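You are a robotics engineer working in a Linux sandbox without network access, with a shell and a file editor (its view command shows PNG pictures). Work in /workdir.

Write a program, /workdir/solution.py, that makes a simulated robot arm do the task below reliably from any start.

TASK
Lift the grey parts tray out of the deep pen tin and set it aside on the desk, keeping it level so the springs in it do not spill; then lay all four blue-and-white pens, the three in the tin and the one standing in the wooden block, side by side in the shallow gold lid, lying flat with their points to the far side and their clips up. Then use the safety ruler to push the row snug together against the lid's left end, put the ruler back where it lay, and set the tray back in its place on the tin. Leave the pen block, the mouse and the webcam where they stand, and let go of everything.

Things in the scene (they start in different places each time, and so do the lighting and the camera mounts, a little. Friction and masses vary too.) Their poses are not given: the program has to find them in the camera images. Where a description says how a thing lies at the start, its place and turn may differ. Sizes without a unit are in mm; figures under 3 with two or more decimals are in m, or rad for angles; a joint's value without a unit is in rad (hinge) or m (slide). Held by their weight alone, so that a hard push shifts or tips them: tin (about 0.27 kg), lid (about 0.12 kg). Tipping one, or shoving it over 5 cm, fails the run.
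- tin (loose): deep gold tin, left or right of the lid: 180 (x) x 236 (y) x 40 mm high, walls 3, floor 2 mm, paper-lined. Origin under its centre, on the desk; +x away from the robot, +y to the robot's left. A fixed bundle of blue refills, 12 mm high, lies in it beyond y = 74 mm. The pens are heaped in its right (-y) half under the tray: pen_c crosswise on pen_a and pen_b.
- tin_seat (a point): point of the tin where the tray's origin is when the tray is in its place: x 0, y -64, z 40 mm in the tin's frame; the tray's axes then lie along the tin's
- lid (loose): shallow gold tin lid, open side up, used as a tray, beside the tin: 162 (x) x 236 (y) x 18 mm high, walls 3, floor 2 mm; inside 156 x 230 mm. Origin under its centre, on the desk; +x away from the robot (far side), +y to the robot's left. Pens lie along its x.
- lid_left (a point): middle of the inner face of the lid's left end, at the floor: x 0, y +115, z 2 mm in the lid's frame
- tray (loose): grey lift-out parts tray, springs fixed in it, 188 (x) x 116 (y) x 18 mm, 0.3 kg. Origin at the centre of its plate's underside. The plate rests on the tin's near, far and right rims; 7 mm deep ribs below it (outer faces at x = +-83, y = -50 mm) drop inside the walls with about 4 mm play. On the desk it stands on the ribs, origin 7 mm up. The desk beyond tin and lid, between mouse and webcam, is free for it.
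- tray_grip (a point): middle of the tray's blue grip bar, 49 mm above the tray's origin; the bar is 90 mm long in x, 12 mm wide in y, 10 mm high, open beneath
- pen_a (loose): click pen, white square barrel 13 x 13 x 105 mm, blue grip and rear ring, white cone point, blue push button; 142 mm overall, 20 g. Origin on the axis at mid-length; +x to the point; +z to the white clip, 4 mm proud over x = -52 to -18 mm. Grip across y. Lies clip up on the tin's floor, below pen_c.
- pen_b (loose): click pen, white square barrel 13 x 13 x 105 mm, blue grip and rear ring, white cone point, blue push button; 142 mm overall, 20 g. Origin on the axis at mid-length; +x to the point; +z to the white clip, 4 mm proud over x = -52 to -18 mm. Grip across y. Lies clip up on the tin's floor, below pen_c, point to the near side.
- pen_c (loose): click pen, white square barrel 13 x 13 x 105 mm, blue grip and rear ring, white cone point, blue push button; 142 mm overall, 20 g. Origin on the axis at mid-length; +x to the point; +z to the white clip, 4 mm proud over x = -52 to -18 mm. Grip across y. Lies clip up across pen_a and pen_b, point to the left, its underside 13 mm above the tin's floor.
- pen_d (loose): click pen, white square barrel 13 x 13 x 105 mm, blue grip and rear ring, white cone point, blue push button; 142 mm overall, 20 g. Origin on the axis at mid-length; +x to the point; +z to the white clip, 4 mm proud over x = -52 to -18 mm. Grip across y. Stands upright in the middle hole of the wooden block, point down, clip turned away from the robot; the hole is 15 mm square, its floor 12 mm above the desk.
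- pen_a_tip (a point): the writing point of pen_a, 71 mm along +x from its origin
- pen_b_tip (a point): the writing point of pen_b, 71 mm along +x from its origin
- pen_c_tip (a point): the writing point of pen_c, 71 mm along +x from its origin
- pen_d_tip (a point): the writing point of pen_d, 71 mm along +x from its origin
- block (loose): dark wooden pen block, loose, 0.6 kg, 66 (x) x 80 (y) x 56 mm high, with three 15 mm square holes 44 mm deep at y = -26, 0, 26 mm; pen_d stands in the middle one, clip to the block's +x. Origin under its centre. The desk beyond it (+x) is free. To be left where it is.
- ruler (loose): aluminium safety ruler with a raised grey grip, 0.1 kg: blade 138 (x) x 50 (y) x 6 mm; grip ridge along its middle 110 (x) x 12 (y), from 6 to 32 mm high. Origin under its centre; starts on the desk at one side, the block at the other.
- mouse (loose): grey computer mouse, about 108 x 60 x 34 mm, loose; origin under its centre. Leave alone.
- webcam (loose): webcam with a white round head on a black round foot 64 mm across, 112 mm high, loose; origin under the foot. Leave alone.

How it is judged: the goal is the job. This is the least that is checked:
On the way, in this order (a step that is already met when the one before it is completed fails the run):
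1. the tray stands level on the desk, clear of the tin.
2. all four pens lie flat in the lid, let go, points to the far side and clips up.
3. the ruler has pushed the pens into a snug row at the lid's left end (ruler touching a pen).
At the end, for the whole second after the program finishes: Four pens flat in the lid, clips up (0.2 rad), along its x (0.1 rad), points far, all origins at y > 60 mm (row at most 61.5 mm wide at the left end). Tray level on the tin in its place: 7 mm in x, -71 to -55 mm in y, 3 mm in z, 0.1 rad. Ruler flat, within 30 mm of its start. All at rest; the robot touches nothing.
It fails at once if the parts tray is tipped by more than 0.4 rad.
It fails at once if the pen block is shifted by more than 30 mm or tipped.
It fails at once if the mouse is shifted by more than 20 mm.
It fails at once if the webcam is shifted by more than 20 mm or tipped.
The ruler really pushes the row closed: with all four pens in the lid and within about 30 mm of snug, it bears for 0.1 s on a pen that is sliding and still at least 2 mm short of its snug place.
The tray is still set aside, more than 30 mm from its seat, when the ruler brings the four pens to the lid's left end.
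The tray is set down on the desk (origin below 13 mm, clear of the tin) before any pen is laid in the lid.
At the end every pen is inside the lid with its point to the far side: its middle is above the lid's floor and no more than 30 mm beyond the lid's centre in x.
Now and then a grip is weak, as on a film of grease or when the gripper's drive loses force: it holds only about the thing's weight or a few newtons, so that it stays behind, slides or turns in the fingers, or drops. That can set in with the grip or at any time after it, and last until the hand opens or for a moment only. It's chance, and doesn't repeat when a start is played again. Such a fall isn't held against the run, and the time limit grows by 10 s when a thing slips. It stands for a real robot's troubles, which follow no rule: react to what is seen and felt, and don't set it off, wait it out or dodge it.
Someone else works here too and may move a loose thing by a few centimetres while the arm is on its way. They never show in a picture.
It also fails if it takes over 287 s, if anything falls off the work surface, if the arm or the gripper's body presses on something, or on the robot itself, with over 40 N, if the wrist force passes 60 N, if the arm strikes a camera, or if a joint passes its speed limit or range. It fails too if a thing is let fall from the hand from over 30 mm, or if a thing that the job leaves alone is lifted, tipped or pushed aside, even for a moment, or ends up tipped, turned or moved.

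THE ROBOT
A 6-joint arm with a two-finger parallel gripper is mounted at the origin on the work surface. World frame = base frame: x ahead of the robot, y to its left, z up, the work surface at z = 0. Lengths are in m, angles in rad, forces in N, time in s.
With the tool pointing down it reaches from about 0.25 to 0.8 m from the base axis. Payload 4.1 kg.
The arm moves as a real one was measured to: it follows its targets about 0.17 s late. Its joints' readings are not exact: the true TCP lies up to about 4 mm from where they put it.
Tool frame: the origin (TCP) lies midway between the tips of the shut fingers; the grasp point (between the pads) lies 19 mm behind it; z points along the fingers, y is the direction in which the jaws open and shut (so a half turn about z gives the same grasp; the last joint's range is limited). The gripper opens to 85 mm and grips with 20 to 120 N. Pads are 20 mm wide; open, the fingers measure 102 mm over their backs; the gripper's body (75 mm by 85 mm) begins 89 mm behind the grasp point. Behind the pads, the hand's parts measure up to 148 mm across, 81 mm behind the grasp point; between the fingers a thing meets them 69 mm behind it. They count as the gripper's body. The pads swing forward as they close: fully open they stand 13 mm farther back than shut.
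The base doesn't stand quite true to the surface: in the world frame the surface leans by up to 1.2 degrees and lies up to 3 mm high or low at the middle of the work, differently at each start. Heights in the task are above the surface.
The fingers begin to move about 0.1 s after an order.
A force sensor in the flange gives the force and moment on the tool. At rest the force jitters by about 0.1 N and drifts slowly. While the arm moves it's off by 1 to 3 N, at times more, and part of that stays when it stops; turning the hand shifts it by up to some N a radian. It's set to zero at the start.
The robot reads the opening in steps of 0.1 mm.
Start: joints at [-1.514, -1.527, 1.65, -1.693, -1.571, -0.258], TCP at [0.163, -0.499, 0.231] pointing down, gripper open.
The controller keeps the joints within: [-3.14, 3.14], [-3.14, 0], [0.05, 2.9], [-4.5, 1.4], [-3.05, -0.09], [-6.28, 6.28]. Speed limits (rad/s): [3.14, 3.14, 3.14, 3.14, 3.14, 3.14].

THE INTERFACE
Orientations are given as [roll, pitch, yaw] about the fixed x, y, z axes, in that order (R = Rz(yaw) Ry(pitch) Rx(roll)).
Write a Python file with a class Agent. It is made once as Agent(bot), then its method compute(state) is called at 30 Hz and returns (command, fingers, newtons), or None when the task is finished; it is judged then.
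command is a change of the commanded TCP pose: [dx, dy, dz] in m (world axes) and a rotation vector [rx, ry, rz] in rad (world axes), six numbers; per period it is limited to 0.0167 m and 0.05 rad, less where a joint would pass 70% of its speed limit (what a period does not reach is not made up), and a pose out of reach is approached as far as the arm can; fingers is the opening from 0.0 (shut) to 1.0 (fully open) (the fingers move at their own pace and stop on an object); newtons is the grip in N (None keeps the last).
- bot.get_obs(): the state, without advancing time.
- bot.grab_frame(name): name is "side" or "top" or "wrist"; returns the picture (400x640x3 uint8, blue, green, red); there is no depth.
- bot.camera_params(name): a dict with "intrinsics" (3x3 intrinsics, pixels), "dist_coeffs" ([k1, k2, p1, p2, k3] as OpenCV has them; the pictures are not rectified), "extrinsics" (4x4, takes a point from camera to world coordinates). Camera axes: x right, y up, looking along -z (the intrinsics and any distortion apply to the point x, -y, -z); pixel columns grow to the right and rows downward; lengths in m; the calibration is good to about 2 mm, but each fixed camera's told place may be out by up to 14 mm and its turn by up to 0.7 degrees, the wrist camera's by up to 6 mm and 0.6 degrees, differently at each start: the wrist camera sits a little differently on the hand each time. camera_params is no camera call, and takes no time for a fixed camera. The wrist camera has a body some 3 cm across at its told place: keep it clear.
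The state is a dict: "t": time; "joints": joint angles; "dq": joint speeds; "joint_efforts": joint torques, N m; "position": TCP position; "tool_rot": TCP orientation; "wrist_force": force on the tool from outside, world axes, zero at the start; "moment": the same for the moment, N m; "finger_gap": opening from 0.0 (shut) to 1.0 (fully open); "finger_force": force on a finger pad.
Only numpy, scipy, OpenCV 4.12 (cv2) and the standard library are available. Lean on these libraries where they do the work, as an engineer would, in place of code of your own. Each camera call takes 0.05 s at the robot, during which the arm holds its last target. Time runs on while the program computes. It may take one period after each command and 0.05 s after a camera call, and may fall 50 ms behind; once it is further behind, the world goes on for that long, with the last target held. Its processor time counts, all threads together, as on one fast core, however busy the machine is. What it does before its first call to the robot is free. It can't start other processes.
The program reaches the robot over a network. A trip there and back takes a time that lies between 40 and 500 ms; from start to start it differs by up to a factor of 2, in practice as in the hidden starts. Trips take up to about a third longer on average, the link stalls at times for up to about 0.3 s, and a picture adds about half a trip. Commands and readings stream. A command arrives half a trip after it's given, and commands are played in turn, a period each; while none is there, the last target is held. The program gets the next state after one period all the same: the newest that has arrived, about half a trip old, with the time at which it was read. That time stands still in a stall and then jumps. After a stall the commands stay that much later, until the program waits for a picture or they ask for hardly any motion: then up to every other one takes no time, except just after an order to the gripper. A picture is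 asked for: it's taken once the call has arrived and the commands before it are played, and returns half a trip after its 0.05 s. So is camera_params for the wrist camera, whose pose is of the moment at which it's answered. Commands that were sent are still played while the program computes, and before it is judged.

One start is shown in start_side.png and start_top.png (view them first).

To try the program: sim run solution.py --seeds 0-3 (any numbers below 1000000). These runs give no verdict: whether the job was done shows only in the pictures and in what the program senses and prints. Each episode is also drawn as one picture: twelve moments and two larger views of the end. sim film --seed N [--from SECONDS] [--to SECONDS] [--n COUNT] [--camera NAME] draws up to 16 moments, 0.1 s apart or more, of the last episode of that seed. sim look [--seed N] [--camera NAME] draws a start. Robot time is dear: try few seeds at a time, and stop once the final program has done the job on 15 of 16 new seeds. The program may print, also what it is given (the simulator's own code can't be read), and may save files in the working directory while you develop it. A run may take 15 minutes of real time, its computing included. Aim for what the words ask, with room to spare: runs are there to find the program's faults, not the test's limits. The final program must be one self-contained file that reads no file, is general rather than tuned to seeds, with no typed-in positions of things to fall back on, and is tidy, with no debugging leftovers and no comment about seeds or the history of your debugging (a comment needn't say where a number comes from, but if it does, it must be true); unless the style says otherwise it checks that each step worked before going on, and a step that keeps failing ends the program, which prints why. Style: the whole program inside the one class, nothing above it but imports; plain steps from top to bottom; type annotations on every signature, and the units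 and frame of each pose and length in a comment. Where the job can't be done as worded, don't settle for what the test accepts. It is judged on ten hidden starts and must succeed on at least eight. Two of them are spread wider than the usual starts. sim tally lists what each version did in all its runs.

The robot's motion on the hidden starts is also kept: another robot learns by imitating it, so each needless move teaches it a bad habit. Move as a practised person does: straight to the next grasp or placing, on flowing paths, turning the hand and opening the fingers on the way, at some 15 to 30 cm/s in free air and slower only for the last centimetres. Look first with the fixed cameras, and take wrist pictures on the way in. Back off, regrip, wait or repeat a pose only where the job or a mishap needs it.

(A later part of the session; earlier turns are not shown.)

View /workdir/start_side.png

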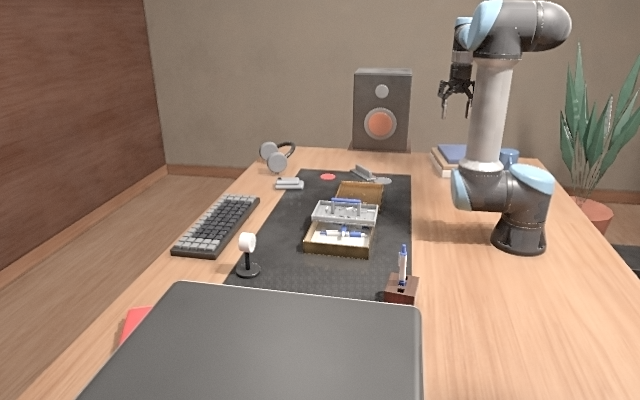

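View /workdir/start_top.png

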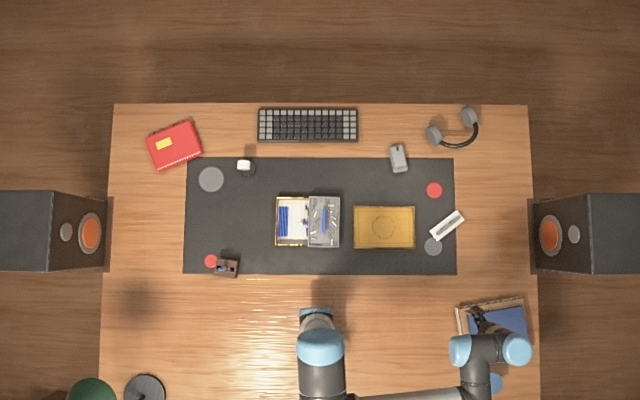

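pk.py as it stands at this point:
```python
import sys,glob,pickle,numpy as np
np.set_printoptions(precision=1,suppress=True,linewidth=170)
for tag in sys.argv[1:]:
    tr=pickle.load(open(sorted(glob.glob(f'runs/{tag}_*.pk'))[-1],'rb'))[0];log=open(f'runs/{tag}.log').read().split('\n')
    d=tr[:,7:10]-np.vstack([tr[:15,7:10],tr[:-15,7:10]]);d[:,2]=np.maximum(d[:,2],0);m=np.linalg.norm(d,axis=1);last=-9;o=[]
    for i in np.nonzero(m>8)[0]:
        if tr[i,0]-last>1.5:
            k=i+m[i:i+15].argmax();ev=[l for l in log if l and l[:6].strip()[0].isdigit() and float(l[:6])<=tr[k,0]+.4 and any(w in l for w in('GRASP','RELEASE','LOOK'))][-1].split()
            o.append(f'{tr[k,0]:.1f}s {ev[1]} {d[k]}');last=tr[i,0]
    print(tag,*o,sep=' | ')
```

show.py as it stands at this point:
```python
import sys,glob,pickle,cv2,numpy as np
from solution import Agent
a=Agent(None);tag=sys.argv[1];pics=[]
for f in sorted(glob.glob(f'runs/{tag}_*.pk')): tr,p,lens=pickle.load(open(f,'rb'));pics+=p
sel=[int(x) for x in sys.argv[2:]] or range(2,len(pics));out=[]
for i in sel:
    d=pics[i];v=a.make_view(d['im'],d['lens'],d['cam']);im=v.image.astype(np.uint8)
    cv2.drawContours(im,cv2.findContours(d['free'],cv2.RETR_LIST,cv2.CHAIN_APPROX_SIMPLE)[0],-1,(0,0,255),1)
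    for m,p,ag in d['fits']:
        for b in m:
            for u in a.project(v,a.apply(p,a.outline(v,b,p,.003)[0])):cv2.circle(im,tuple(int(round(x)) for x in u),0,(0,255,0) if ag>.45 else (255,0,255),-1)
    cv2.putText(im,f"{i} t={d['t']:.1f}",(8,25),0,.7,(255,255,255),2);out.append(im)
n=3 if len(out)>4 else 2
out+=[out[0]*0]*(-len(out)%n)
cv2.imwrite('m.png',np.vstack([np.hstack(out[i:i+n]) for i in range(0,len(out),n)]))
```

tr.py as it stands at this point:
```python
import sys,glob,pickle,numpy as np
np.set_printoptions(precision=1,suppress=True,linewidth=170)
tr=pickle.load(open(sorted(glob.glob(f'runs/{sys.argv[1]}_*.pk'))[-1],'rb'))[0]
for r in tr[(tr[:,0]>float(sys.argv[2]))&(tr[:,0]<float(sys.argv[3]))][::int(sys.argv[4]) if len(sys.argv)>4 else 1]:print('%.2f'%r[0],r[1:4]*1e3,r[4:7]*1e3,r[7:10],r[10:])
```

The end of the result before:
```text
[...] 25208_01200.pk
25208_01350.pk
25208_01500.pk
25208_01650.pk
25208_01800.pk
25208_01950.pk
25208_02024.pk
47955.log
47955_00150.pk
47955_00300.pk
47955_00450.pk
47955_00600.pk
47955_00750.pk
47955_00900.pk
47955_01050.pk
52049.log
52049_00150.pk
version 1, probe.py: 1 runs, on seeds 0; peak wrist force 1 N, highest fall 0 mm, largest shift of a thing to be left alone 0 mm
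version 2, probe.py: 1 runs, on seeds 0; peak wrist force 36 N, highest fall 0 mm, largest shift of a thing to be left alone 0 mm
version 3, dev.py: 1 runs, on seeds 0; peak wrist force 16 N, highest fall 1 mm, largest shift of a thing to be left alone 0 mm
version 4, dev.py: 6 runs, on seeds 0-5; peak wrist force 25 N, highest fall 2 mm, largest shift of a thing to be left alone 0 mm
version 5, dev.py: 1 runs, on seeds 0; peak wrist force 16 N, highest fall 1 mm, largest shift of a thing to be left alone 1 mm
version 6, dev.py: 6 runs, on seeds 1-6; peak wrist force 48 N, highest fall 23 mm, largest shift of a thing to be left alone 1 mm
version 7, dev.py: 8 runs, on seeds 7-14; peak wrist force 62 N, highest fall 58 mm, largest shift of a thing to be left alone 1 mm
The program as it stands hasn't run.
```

```bash
cd /workdir && sed -n 225,251p solution.py; echo ......; sed -n 692,780p solution.py
```

```bash
cd /workdir && cat runs/47955.log; python3 pk.py 47955 52049 03188 70296; ls *.png
```

```text
    def tray_is_aside(self) -> bool:
        tray = self.things["tray"]
        footprint = self.apply(tray, self.grid((0, 0, 0), 0.094, 0.058, 0.02))
        return (all(self.distance(name, self.things[name], footprint).min() > 0.012 for name in ("tin", "lid"))
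                and tray[2, 3] < self.desk_height(tray[:3, 3]) + 0.015)

    def put_tray_back(self) -> Steps:
        if not self.load:
            yield from self.visit_tray()
            if self.tray_is_seated():
                return
            yield from self.grasp_tray()
        seat = self.frame((0, -0.062, 0.04))  # m, tin frame: the seat, with the right rib clear of the wall
        yield from self.visit("tin", self.holding(self.frame((-0.02, 0, 0.035)) @ seat))
        yield from self.set_down(self.level(self.things["tin"] @ seat), 0.001, 0.006)
        yield from self.visit_tray()
        if not self.tray_is_seated():
            raise self.Mishap("the tray is not in its seat")

    def visit_tray(self) -> Steps:
        """Stop above the tray's bar and measure the tray, and the tin if it is underneath."""
        view = yield from self.visit("tray", self.frame((-0.035, 0, 0.11)), 0.036)
        if self.distance("tin", self.things["tin"], self.things["tray"][:3, 3]) < 0.05:
            self.hide(view, self.things["tray"], (("", (0, 0, 9), (190, 122, 18)),))
            if not self.locate(view, "tin"):
                raise self.Mishap("the tin is not to be seen under the tray")

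......
    def lower(self, hand: np.ndarray, above: float, below: float) -> Steps:
        """Lower the load, feeling for support from above to below (m) a hand pose; True if it was felt."""
        return (yield from self.move([(self.raised(hand, above + 0.025), self.BRISK), (self.raised(hand, above + 0.007), self.BRISK),
                                      (self.raised(hand, above), self.SLOW), (self.raised(hand, -below), self.CREEP)], touch=True))

    def set_down(self, pose: np.ndarray, above: float, below: float) -> Steps:
        """Put the tray or ruler down at a pose whose height may be out by above and below (m), and let go."""
        name = self.load
        felt = yield from self.lower(self.holding(pose), above + 0.002 * self.load_slid(), below + 0.003 * self.load_slid())
        yield from self.release(0.036)
        if not felt:
            raise self.Mishap(f"the {name} was not felt to touch down")

    def release(self, opening: float) -> Steps:
        """Open the jaws to a gap (m) and wait until they have let go."""
        self.load, self.opening, self.lift = None, max(opening, self.opening), self.target[2] + 0.045
        for _ in range(45):
            if self.gap() > 0.016:
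                break
            yield from self.step_to(self.target)

    def reachable(self, hand: np.ndarray) -> bool:
        """Whether the arm takes a hand pose well inside its reach and joint ranges and clear of its own base."""
        upper_arm, forearm, shoulder, offset, wrist, tool = 0.425, 0.3922, 0.1625, 0.1333, 0.0997, 0.308  # m
        centre = self.apply(hand, (0, 0, tool))
        if np.hypot(*centre[:2]) < 0.2:
            return False
        bearing = np.arctan2(centre[1], centre[0]) - np.arcsin(offset / np.hypot(*centre[:2]))
        arm_plane = self.frame((0, 0, 0), bearing)[:3, :3]
        (out, _, height), axis = centre @ arm_plane, hand[:3, 2] @ arm_plane
        bend = np.arctan2(-axis[0], axis[2])
        out, height = out - wrist * np.cos(bend), height - wrist * np.sin(bend)
        span = np.hypot(out, height - shoulder)
        if out < 0.17 or height < 0.125 or span > 0.795 or abs(axis[1]) > 0.93:
            return False
        slope = np.arccos((span ** 2 + forearm ** 2 - upper_arm ** 2) / (2 * span * forearm)) - np.arctan2(height - shoulder, out)
        return bool(-np.pi / 2 - bend - slope > -4.35)

    def has_room(self, hand: np.ndarray) -> bool:
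        """Whether the gripper's body and the wrist clear the desk and the things on it at a hand pose."""
        sections = ((0.015, 0.045, 0.07), (0.02, 0.07, 0.1), (0.038, 0.043, 0.108), (0.04, 0.043, 0.17), (0.06, 0.06, 0.3))  # m, hand frame
        points = self.apply(hand, [(i * x, j * y, z) for x, y, z in sections for i, j in product((-1, 0, 1), repeat=2)])
        return bool(points[:, 2].min() > self.desk_height(hand[:3, 3]) + 0.02) and not any(
            np.any((self.distance(name, pose, points) < 0.02) & (points[:, 2] < pose[2, 3] + self.BULK[name][2] + 0.008))
            for name, pose in self.things.items())

    # ------------------------------------------------------------------ looking

    def look(self) -> Steps:
        """Let the arm arrive and take a wrist picture, with the hand masked out."""
        for _ in range(40):
            lag = self.to_vector(self.hand()) - self.target
            if np.linalg.norm(lag[:3]) < 0.002 and np.linalg.norm(lag[3:]) < 0.008:
                break
            yield from self.step_to(self.target)
        picture = self.bot.grab_frame("wrist")
        self.state = self.bot.get_obs()
        hand = self.hand()
        self.target = self.to_vector(hand)
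        view = self.make_view(picture, self.lens, hand @ self.mount)
        inner = 500 * self.gap()  # mm, hand frame
        for side in (-1, 1):
            self.hide(view, hand, (("", (0, side * (inner + 4), 33), (22, 10, 66)), ("", (0, side * (inner + 10), 75), (20, 20, 40)),
                                   ("", (-5, side * (inner + 22), 93), (32, 44, 36)), ("", (-20, side * 40, 105), (46, 80, 20))))
        if self.load:
            self.check_load()
            self.measure_grip(view)
        return view

    def measure_grip(self, view: View) -> None:
        """Correct the load's pose in the hand if it has slid or turned there, and mask it out of the view."""
        hand, model = self.hand(), self.MODELS[self.load][1]
        pose, agreement = self.fit([view], model, hand @ self.grip, (0.002, 0.001, 0, 0, 0, 0.003), (4, 2))
        if agreement < 0.5 or self.load_slid():
            turns = [self.frame(-pose[:3, 3]) @ pose @ self.frame((0, 0, 0), 0, pitch) for pitch in np.arange(-0.6, 0.61, 0.05)]
            shifts = self.grid((0, 0, 0), 0.04, 0.016, 0.0015)[:, (0, 2, 1)]
            rough, _ = self.search(view, model, self.apply(pose, shifts), turns, 0.008, 1.5)[0]
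            slid, better = self.fit([view], model, rough, (0.003, 0.001, 0.003, 0, 0.05, 0.003), (4, 2, 2))
            if better > agreement + (0.2 if self.load == "pen" else 0):  # a pen's blue parts show its depth poorly
                pose = slid
        self.grip = np.linalg.inv(hand) @ pose
        cover = {"pen": ((0, 0, 0), (146, 18, 18)), "ruler": ((0, 0, 3), (142, 54, 6)), "tray": ((0, 0, 9), (192, 122, 18))}
        self.hide(view, pose, (("", *cover[self.load]),))

    def visit(self, name: str, hand: np.ndarray, opening: float | None = None) -> Steps:
        """Go to a hand pose in a thing's frame and measure the thing from there; returns the view."""
        for _ in range(3):
            expected = self.level(self.things[name])
            yield from self.travel(expected @ hand, opening)
```

```text
   0.0 top lid [515.  -80.    0.    0.    0.    3.4]
   0.0 top tin [505.  250.    0.    0.    0.    3.4]
   0.0 top tray [508.8 186.1  40.    0.    0.    3.4]
   0.0 top ruler [435.  470.    0.    0.    0.  -61.4]
   0.0 top block [ 425. -285.    0.    0.    0.   -0.]
   0.0 top upright pen [ 425. -285.    0.    0.    0.   -0.]
   0.0 top webcam [ 765.  -240.     0.     0.     0.    45.8]
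   0.0    fit calibrate_wrist_camera  [ 0.8 -3.4  1.1  0.  -0.   0.1] 0.69
   0.0 mount corr [ 0.8 -3.4  1.1  0.  -0.   0.1]
   0.0 cpu 0.37
   4.3 LOOK 2 [473.8 183.9 150.    0.    0.    3.4] gap 36.0
   4.3    fit locate tray [496.7 185.6  45.1   0.    0.    3. ] 1.0
   4.3    fit locate tray [495.8 185.1  41.4  -0.6   0.3   3. ] 0.98
   4.3    fit locate tin [492.2 248.7   2.5   0.    0.    2.8] 1.0
   4.3    fit locate tin [492.2 249.3   1.    0.    0.4   3.1] 1.0
   6.0 GRASP tray [496.1 185.6  73.4   0.    0.    3. ] 10.4 25
   7.9    inhand [ -1.   -0.2 -32.    0.    0.    0. ] 1.0 was [  0.   0. -32.  -0.   0.  -0.]
   7.9 LOOK 3 [699.9 184.   78.6  -0.    0.    3.1] gap 10.4
   9.6 RELEASE [701.3 184.2  38.8   0.   -0.    3. ]
   9.9 SETDOWN dz -0.1
  12.3 LOOK 4 [496.9 169.4  96.3  -0.   -0.   93. ] gap 23.9
  12.3    fit locate tin [491.8 249.1   2.5   0.    0.    3.2] 1.0
  12.3    fit locate tin [491.9 249.    2.3   0.2   0.3   3.1] 1.0
  12.3    fit find_pens  [496.8 214.3  27.6   0.    0.  101.8] 0.98
  12.3    fit find_pens  [495.8 252.6  10.4   0.    0.  177.9] 0.87
  12.3    fit find_pens  [497.2 175.6   8.7   0.    0.   -2.3] 0.86
  12.3    fit choose_pen  [496.7 214.2  23.7   0.    0.  101.8] 0.96
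  13.9 GRASP pen [496.7 214.2  19.5   0.    0.  101.8] 10.9 24
  16.4    inhand [-1.2 -0.   4.2  0.   0.  -0.1] 0.58 was [-0.   0.   4.2  0.   0.   0. ]
  16.4 LOOK 5 [476.1 -17.2  80.8   0.    0.    3.5] gap 10.9
  16.4    fit locate lid [482.7 -88.2   4.1   0.    0.    4.5] 0.91
  16.4    fit locate lid [482.5 -88.3   4.8   0.1   0.1   4.6] 1.0
  17.5 RELEASE [476.4   3.5  10.7   0.    0.    4.7]
  19.6 LOOK 6 [462.3 176.9  83.7  -0.   -0.   -2.3] gap 23.9
  19.6    fit locate tin [491.9 248.6   2.    0.    0.    3.1] 0.95
  19.6    fit locate tin [491.8 248.5   1.9  -0.1   0.4   3.1] 1.0
  19.6    fit find_pens  [497.4 175.9  13.4   0.    0.   -2.2] 0.97
  19.6    fit find_pens  [474.7   4.4  11.8   0.    0.    4.6] 0.92
  19.6    fit choose_pen  [497.4 176.   10.5   0.    0.   -2.2] 0.96
  21.2 GRASP pen [497.4 176.    6.3   0.    0.   -2.2] 10.9 24
  21.8 MISHAP laying the pens the pen slipped out of the fingers
  21.8 RELEASE [494.8 166.3  61.9   0.    0.   -1.9]
  23.4 LOOK 7 [462.5 177.5 101.    0.   -0.   -2.3] gap 23.9
  23.4    fit locate tin [491.7 248.4   1.9   0.    0.    3. ] 0.99
  23.4    fit locate tin [491.6 248.4   1.9  -0.1   0.4   3.1] 1.0
  23.4    fit find_pens  [497.2 176.4  11.4   0.    0.   -2.2] 0.99
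  23.4    fit find_pens  [474.6   4.2  11.6   0.    0.    4.7] 0.98
  23.4    fit choose_pen  [497.3 176.6  10.6   0.    0.   -2.3] 0.93
  25.1 GRASP pen [497.3 176.6   6.4   0.    0.   -2.3] 10.9 24
  27.2    inhand [-0.6  0.   4.2  0.   0.  -0. ] 0.72 was [-0.   0.   4.2  0.   0.  -0. ]
  27.2 LOOK 8 [442.4 -27.2  85.5   0.    0.    4.6] gap 10.9
  27.2    fit locate lid [482.6 -88.6   4.8   0.    0.    4.7] 0.99
  27.2    fit locate lid [482.6 -88.5   4.4  -0.4   0.1   4.7] 1.0
  28.3 RELEASE [477.9 -23.6   9.8   0.    0.    4.7]
  30.9 LOOK 9 [ 455. -285.  175.    0.   50.    0.] gap 30.0
  30.9    fit locate block [ 416.1 -289.8    5.7    0.     0.     0.4] 0.86
  30.9    fit locate block [ 417.3 -290.3    6.    -0.5   -0.5    0.9] 0.84
  30.9    fit move_upright_pen  [ 420.5 -289.5   90.5 -158.1   88.9 -157.2] 0.85
  32.5 GRASP pen [ 419.8 -290.3   85.8    0.    50.     0.9] 10.7 22
  34.1 MISHAP laying the pens the pen slipped out of the fingers
  34.1 RELEASE [ 430.5 -200.7  183.5   -0.    15.9    2.3]
  36.1 LOOK 10 [ 387.3 -240.   105.8    0.     0.     1.7] gap 23.9
  36.1    fit find_pens  [ 380.6 -212.6   32.5    0.     0.    50.7] 0.91
  36.1    fit choose_pen  [ 380.9 -212.8   32.5    0.     0.    51.1] 0.94
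  37.9 LOOK 11 [ 358.9 -240.1  107.5   -0.    -0.    51.1] gap 23.9
  37.9    fit find_pens  [ 379.  -210.5   32.1    0.     0.    49.3] 0.85
  37.9    fit choose_pen  [ 379.1 -210.8   32.1    0.     0.    49.3] 0.77
47955 | 9.7s RELEASE [-2.2 -0.1  8.5]
52049 | 4.5s GRASP [-1.3  1.2  9.1] | 8.8s GRASP [-2.2  0.9  8.4] | 13.1s RELEASE [-1.9  1.2  8.8] | 26.0s LOOK [-14.   -5.9  61.2] | 28.9s RELEASE [-2.2 -0.   9.7] | 73.8s RELEASE [-1.1  2.7 12.4] | 77.9s GRASP [-3.3  1.4 11.2] | 81.4s RELEASE [-2.3  2.9 19.9]
03188 | 10.8s RELEASE [-3.  -0.9 15.8] | 22.1s GRASP [-2.1  1.1 11.9] | 30.1s RELEASE [-9.   0.9 37.6] | 35.4s GRASP [-3.9 -0.9 13.8] | 67.3s RELEASE [-0.8 -1.6  7.9] | 75.0s RELEASE [-2.4 -0.6 10. ]
70296 | 8.2s RELEASE [-6.8  7.7 37. ]
m.png
m0.png
m1.png
m2.png
m3.png
m4.png
m5.png
m6.png
m7.png
pen_tin90.png
pen_tinlow.png
start_side.png
start_top.png
```

```bash
cd /workdir && python3 show.py 47955 9 10 11; cp m.png m1.png; python3 tr.py 47955 32 36 3; grep -A12 MISHAP runs/52049.log | head -50;  grep -A14 MISHAP runs/03188.log | head -50
```

View /workdir/m1.png

```text
32.03 [ 423.7 -290.3   93.7] [ 419.8 -290.3   85.8] [-1.1  2.9 -2.5] [30.  0. 30.]
32.13 [ 421.5 -290.3   89.3] [ 419.8 -290.3   85.8] [-0.7  3.  -2.2] [30.  0.  0.]
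32.23 [ 420.4 -290.4   87.1] [ 419.8 -290.3   85.8] [-1.6  2.6 -1.9] [30.  0.  0.]
32.33 [ 420.  -290.3   86.3] [ 419.8 -290.3   85.8] [-1.7  2.9 -2.2] [29.5  0.   0. ]
32.43 [ 419.8 -290.3   86. ] [ 419.8 -290.3   85.8] [-1.2  2.7 -1.5] [15.4  0.   0. ]
32.53 [ 419.8 -290.4   85.9] [ 419.8 -290.3   86.4] [-1.2  3.  -0.6] [10.7 24.   0. ]
32.63 [ 419.8 -290.4   85.9] [ 419.8 -290.3   90.9] [-1.3  2.9 -1.1] [10.7 24.   0. ]
32.73 [ 419.8 -290.4   86. ] [ 419.8 -290.3  101.4] [-1.1  2.7 -1.5] [10.7 24.   0. ]
32.83 [ 419.7 -290.3   87.2] [ 419.8 -290.3  115.8] [-0.7  2.5 -2.9] [10.7 23.9  0. ]
32.93 [ 419.7 -290.3   91.9] [ 419.8 -290.3  130.8] [-1.6  1.9 -3.7] [10.7 23.9  0. ]
33.03 [ 419.7 -290.3  101.3] [ 419.8 -290.3  145.8] [-0.5  3.6 -2.6] [10.7 23.9  0. ]
33.12 [ 419.8 -290.4  113.1] [ 419.8 -290.2  160.7] [-1.5  1.2 -2.5] [10.7 23.9  0. ]
33.23 [ 419.9 -290.4  128.5] [ 420.  -288.6  173.7] [-0.7  2.5 -2.9] [10.7 23.9  0. ]
33.33 [ 419.9 -290.5  143.3] [ 420.7 -282.8  181.5] [-1.2  2.3 -2.2] [10.7 23.9  0. ]
33.43 [ 420.  -290.1  157.8] [ 421.9 -272.7  183.9] [-2.2  1.8 -1.8] [10.7 23.9  0. ]
33.53 [ 420.4 -288.1  170.1] [ 423.3 -260.8  184. ] [-1.1  1.5 -2.2] [10.7 23.9  0. ]
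33.63 [ 420.9 -282.6  178.1] [ 424.7 -248.8  184. ] [-0.7  2.3 -2.6] [10.7 23.9  0. ]
33.73 [ 421.9 -273.5  181.9] [ 426.2 -236.7  184. ] [-1.   2.  -0.8] [10.7 24.   0. ]
33.83 [ 423.1 -262.4  183.3] [ 427.6 -224.7  184. ] [-1.4  2.4  0.1] [11.2 18.7  0. ]
33.93 [ 424.4 -250.8  183.8] [ 429.  -212.7  184. ] [-0.7  1.1 -0.1] [17.  0.  0.]
34.03 [ 425.8 -238.8  184. ] [ 430.5 -200.7  183.5] [-1.6  3.3 -1.4] [7.3 0.  0. ]
34.13 [ 427.2 -226.8  184. ] [ 430.5 -200.7  183.5] [-1.2  1.3 -0.5] [ 0.  0. 24.]
34.23 [ 428.7 -214.9  183.9] [ 430.5 -200.7  183.5] [-1.1  1.8 -0.8] [ 0.  0. 24.]
34.33 [ 429.6 -205.9  184. ] [ 430.5 -200.7  183.5] [-1.6  2.4 -0.7] [ 4.7  0.  24. ]
34.43 [ 430.1 -202.4  183.9] [ 430.5 -200.7  183.5] [-2.2  2.9 -0.8] [19.5  0.  24. ]
34.53 [ 430.3 -201.3  183.8] [ 430.5 -200.7  185. ] [-1.3  2.9 -1. ] [23.9  0.  24. ]
34.63 [ 430.4 -200.9  183.6] [ 430.5 -200.7  191.5] [-1.2  2.8 -0.9] [23.9  0.  24. ]
34.73 [ 430.4 -200.8  183.8] [ 430.5 -200.7  203.6] [-0.6  2.6 -1.4] [23.9  0.  24. ]
34.83 [ 430.4 -200.7  185.9] [ 429.6 -201.5  214.4] [-0.8  2.4 -1.9] [23.9  0.  24. ]
34.93 [ 430.4 -200.7  192.2] [ 425.7 -205.   212. ] [-0.9  2.1 -1.4] [23.9  0.  24. ]
35.03 [ 430.4 -201.   202.4] [ 418.5 -211.6  194.2] [-1.1  2.3 -1.8] [23.9  0.  24. ]
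35.13 [ 429.3 -202.3  210.2] [ 409.7 -219.5  169.5] [-1.6  2.7  0.5] [23.9  0.  24. ]
35.23 [ 425.8 -205.8  207.8] [ 400.9 -227.6  144.4] [-0.2  3.4  0.4] [23.9  0.  24. ]
35.33 [ 419.4 -211.8  193.3] [ 393.3 -234.5  122.6] [-1.   3.9  1. ] [23.9  0.  24. ]
35.43 [ 411.4 -219.2  171.8] [ 388.7 -238.7  109.7] [-1.3  3.3 -0.5] [23.9  0.  24. ]
35.53 [ 403.  -226.9  148.3] [ 387.4 -239.9  105.9] [-2.6  1.9 -0.9] [23.9  0.  24. ]
35.63 [ 395.5 -233.2  127.8] [ 387.3 -239.9  105.7] [-2.8  1.8 -1.5] [23.9  0.  24. ]
35.73 [ 390.5 -237.2  114.6] [ 387.3 -239.9  105.7] [-2.2  2.  -1.3] [23.9  0.  24. ]
35.83 [ 388.3 -239.   108.7] [ 387.3 -239.9  105.7] [-2.3  3.1 -0.6] [23.9  0.  24. ]
   5.2 MISHAP setting the tray aside the tray slipped out of the fingers
   5.2 RELEASE [ 471.9 -236.3  101.8    0.     0.     3.3]
   7.2 LOOK 3 [ 372.7 -260.3  137.6   -0.     0.     3.3] gap 36.0
   7.2    fit locate tray [ 403.  -259.1   43.7    0.     0.     3.6] 1.0
   7.2    fit locate tray [ 402.5 -259.4   42.3   -0.3    0.2    3.5] 0.99
   7.2    fit locate tin [ 394.8 -197.7    3.1    0.     0.     3.6] 1.0
   7.2    fit locate tin [ 395.2 -198.     2.7    0.    -0.4    3.8] 0.97
   8.8 GRASP tray [ 402.6 -259.1   74.3    0.     0.     3.5] 10.5 23
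  10.8    inhand [  0.3  -0.3 -32.    0.    0.   -0. ] 0.99 was [  0.   0. -32.  -0.   0.  -0.]
  10.8 LOOK 4 [ 614.  -186.1   82.5    0.     0.     3.5] gap 10.5
  13.0 RELEASE [ 614.1 -185.9   40.5   -0.    -0.     3.6]
  13.3 SETDOWN dz -2.3
  15.8 LOOK 5 [ 400.7 -278.    98.    -0.    -0.    93.7] gap 23.9
--
  20.0 MISHAP laying the pens the pen slipped out of the fingers
  20.0 RELEASE [393.9 151.9  80.8   0.   -0.   -3.4]
  21.7 LOOK 7 [359.8 122.6 101.5  -0.   -0.    2.7] gap 23.9
  21.7    fit locate lid [434.3 105.4   2.5   0.    0.   -1.4] 0.97
  21.7    fit locate lid [434.4 105.5   2.4  -0.2   0.3  -1.4] 0.97
  21.7    fit find_pens  [401.1 112.8  24.1   0.    0.    0. ] 0.93
  21.7    fit choose_pen  [401.  112.8  24.1   0.    0.    0. ] 0.95
  23.3 GRASP pen [401.  112.8  19.9   0.    0.    0. ] 10.8 24
  24.7    inhand [ 1.8 -0.5  4.2  0.   0.  -0.3] 0.71 was [-0.   0.   4.2  0.   0.  -0. ]
  24.7 LOOK 8 [400.9 171.2  83.1   0.    0.   -1.4] gap 10.8
  24.7    fit locate lid [434.2 106.2   2.7   0.    0.   -1.5] 1.0
  24.7    fit locate lid [434.2 106.2   2.4  -0.1   0.3  -1.5] 1.0
  25.9 MISHAP laying the pens the hand met something
  27.2    inhand [ 1.8 -0.6  4.2  0.   0.  -0.4] 0.87 was [ 1.8 -0.5  4.2  0.   0.  -0.3]
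  27.2    inhand [ 1.8 -0.6  4.6  0.   2.4 -0.4] 0.94 was [ 1.  -0.5 -1.1  0.   5.7 -0.4]
  27.2 LOOK 9 [399.3 172.8  83.2   0.   -0.   -1.2] gap 9.8
  27.2    fit locate lid [434.9 105.9   2.7   0.    0.   -1.9] 1.0
  27.2    fit locate lid [434.9 106.1   2.4  -0.2   0.3  -2. ] 1.0
  28.8 RELEASE [436.4 198.6  13.3   0.   -0.   -1.6]
  31.8 LOOK 10 [ 356.3 -193.7   86.5   -0.     0.    -3.4] gap 23.9
  31.8    fit locate tin [ 394.7 -197.4    3.4    0.     0.     3.6] 0.99
  31.8    fit locate tin [ 394.8 -197.2    3.2   -0.4    0.1    3.7] 0.99
  31.8    fit find_pens  [ 389.7 -196.    13.3    0.     0.    -3.5] 0.94
  31.8    fit find_pens  [ 400.2 -268.8   12.     0.     0.  -166.8] 0.99
  31.8    fit choose_pen  [ 389.8 -196.1   11.7    0.     0.    -3.4] 0.98
  24.3 MISHAP laying the pens the pen slipped out of the fingers
  24.3 RELEASE [504.   37.2  83.5  -0.   -0.   -4.7]
  25.9 LOOK 8 [472.7  61.3 101.7  -0.    0.   -4.7] gap 23.9
  25.9    fit locate lid [534.1 -29.2   3.1   0.    0.   -4.9] 0.95
  25.9    fit locate lid [534.  -29.4   3.3   0.3  -0.8  -4.5] 1.0
  25.9    fit find_pens  [541.5  62.7  11.6   0.    0.   -5. ] 1.0
  25.9    fit find_pens  [508.5  40.7  20.4   0.    0.   -4.9] 0.94
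  25.9    fit find_pens  [ 541.7  182.6    9.4    0.     0.  -179.7] 0.98
  25.9    fit choose_pen  [508.3  40.6  24.7   0.    0.   -4.5] 0.94
  27.6 GRASP pen [508.3  40.6  20.5   0.    0.   -4.5] 10.7 24
  28.8    inhand [ 1.5 -0.4  4.2  0.   0.  -0.2] 0.72 was [0.  0.  4.2 0.  0.  0. ]
  28.8 LOOK 9 [504.1  37.3  83.9   0.   -0.   -4.5] gap 10.7
  28.8    fit locate lid [533.8 -29.8   3.3   0.    0.   -4.7] 0.94
  28.8    fit locate lid [533.7 -29.7   3.3  -0.1  -1.   -4.6] 1.0
  29.9 RELEASE [537.2  34.6   8.9   0.    0.   -4.4]
```

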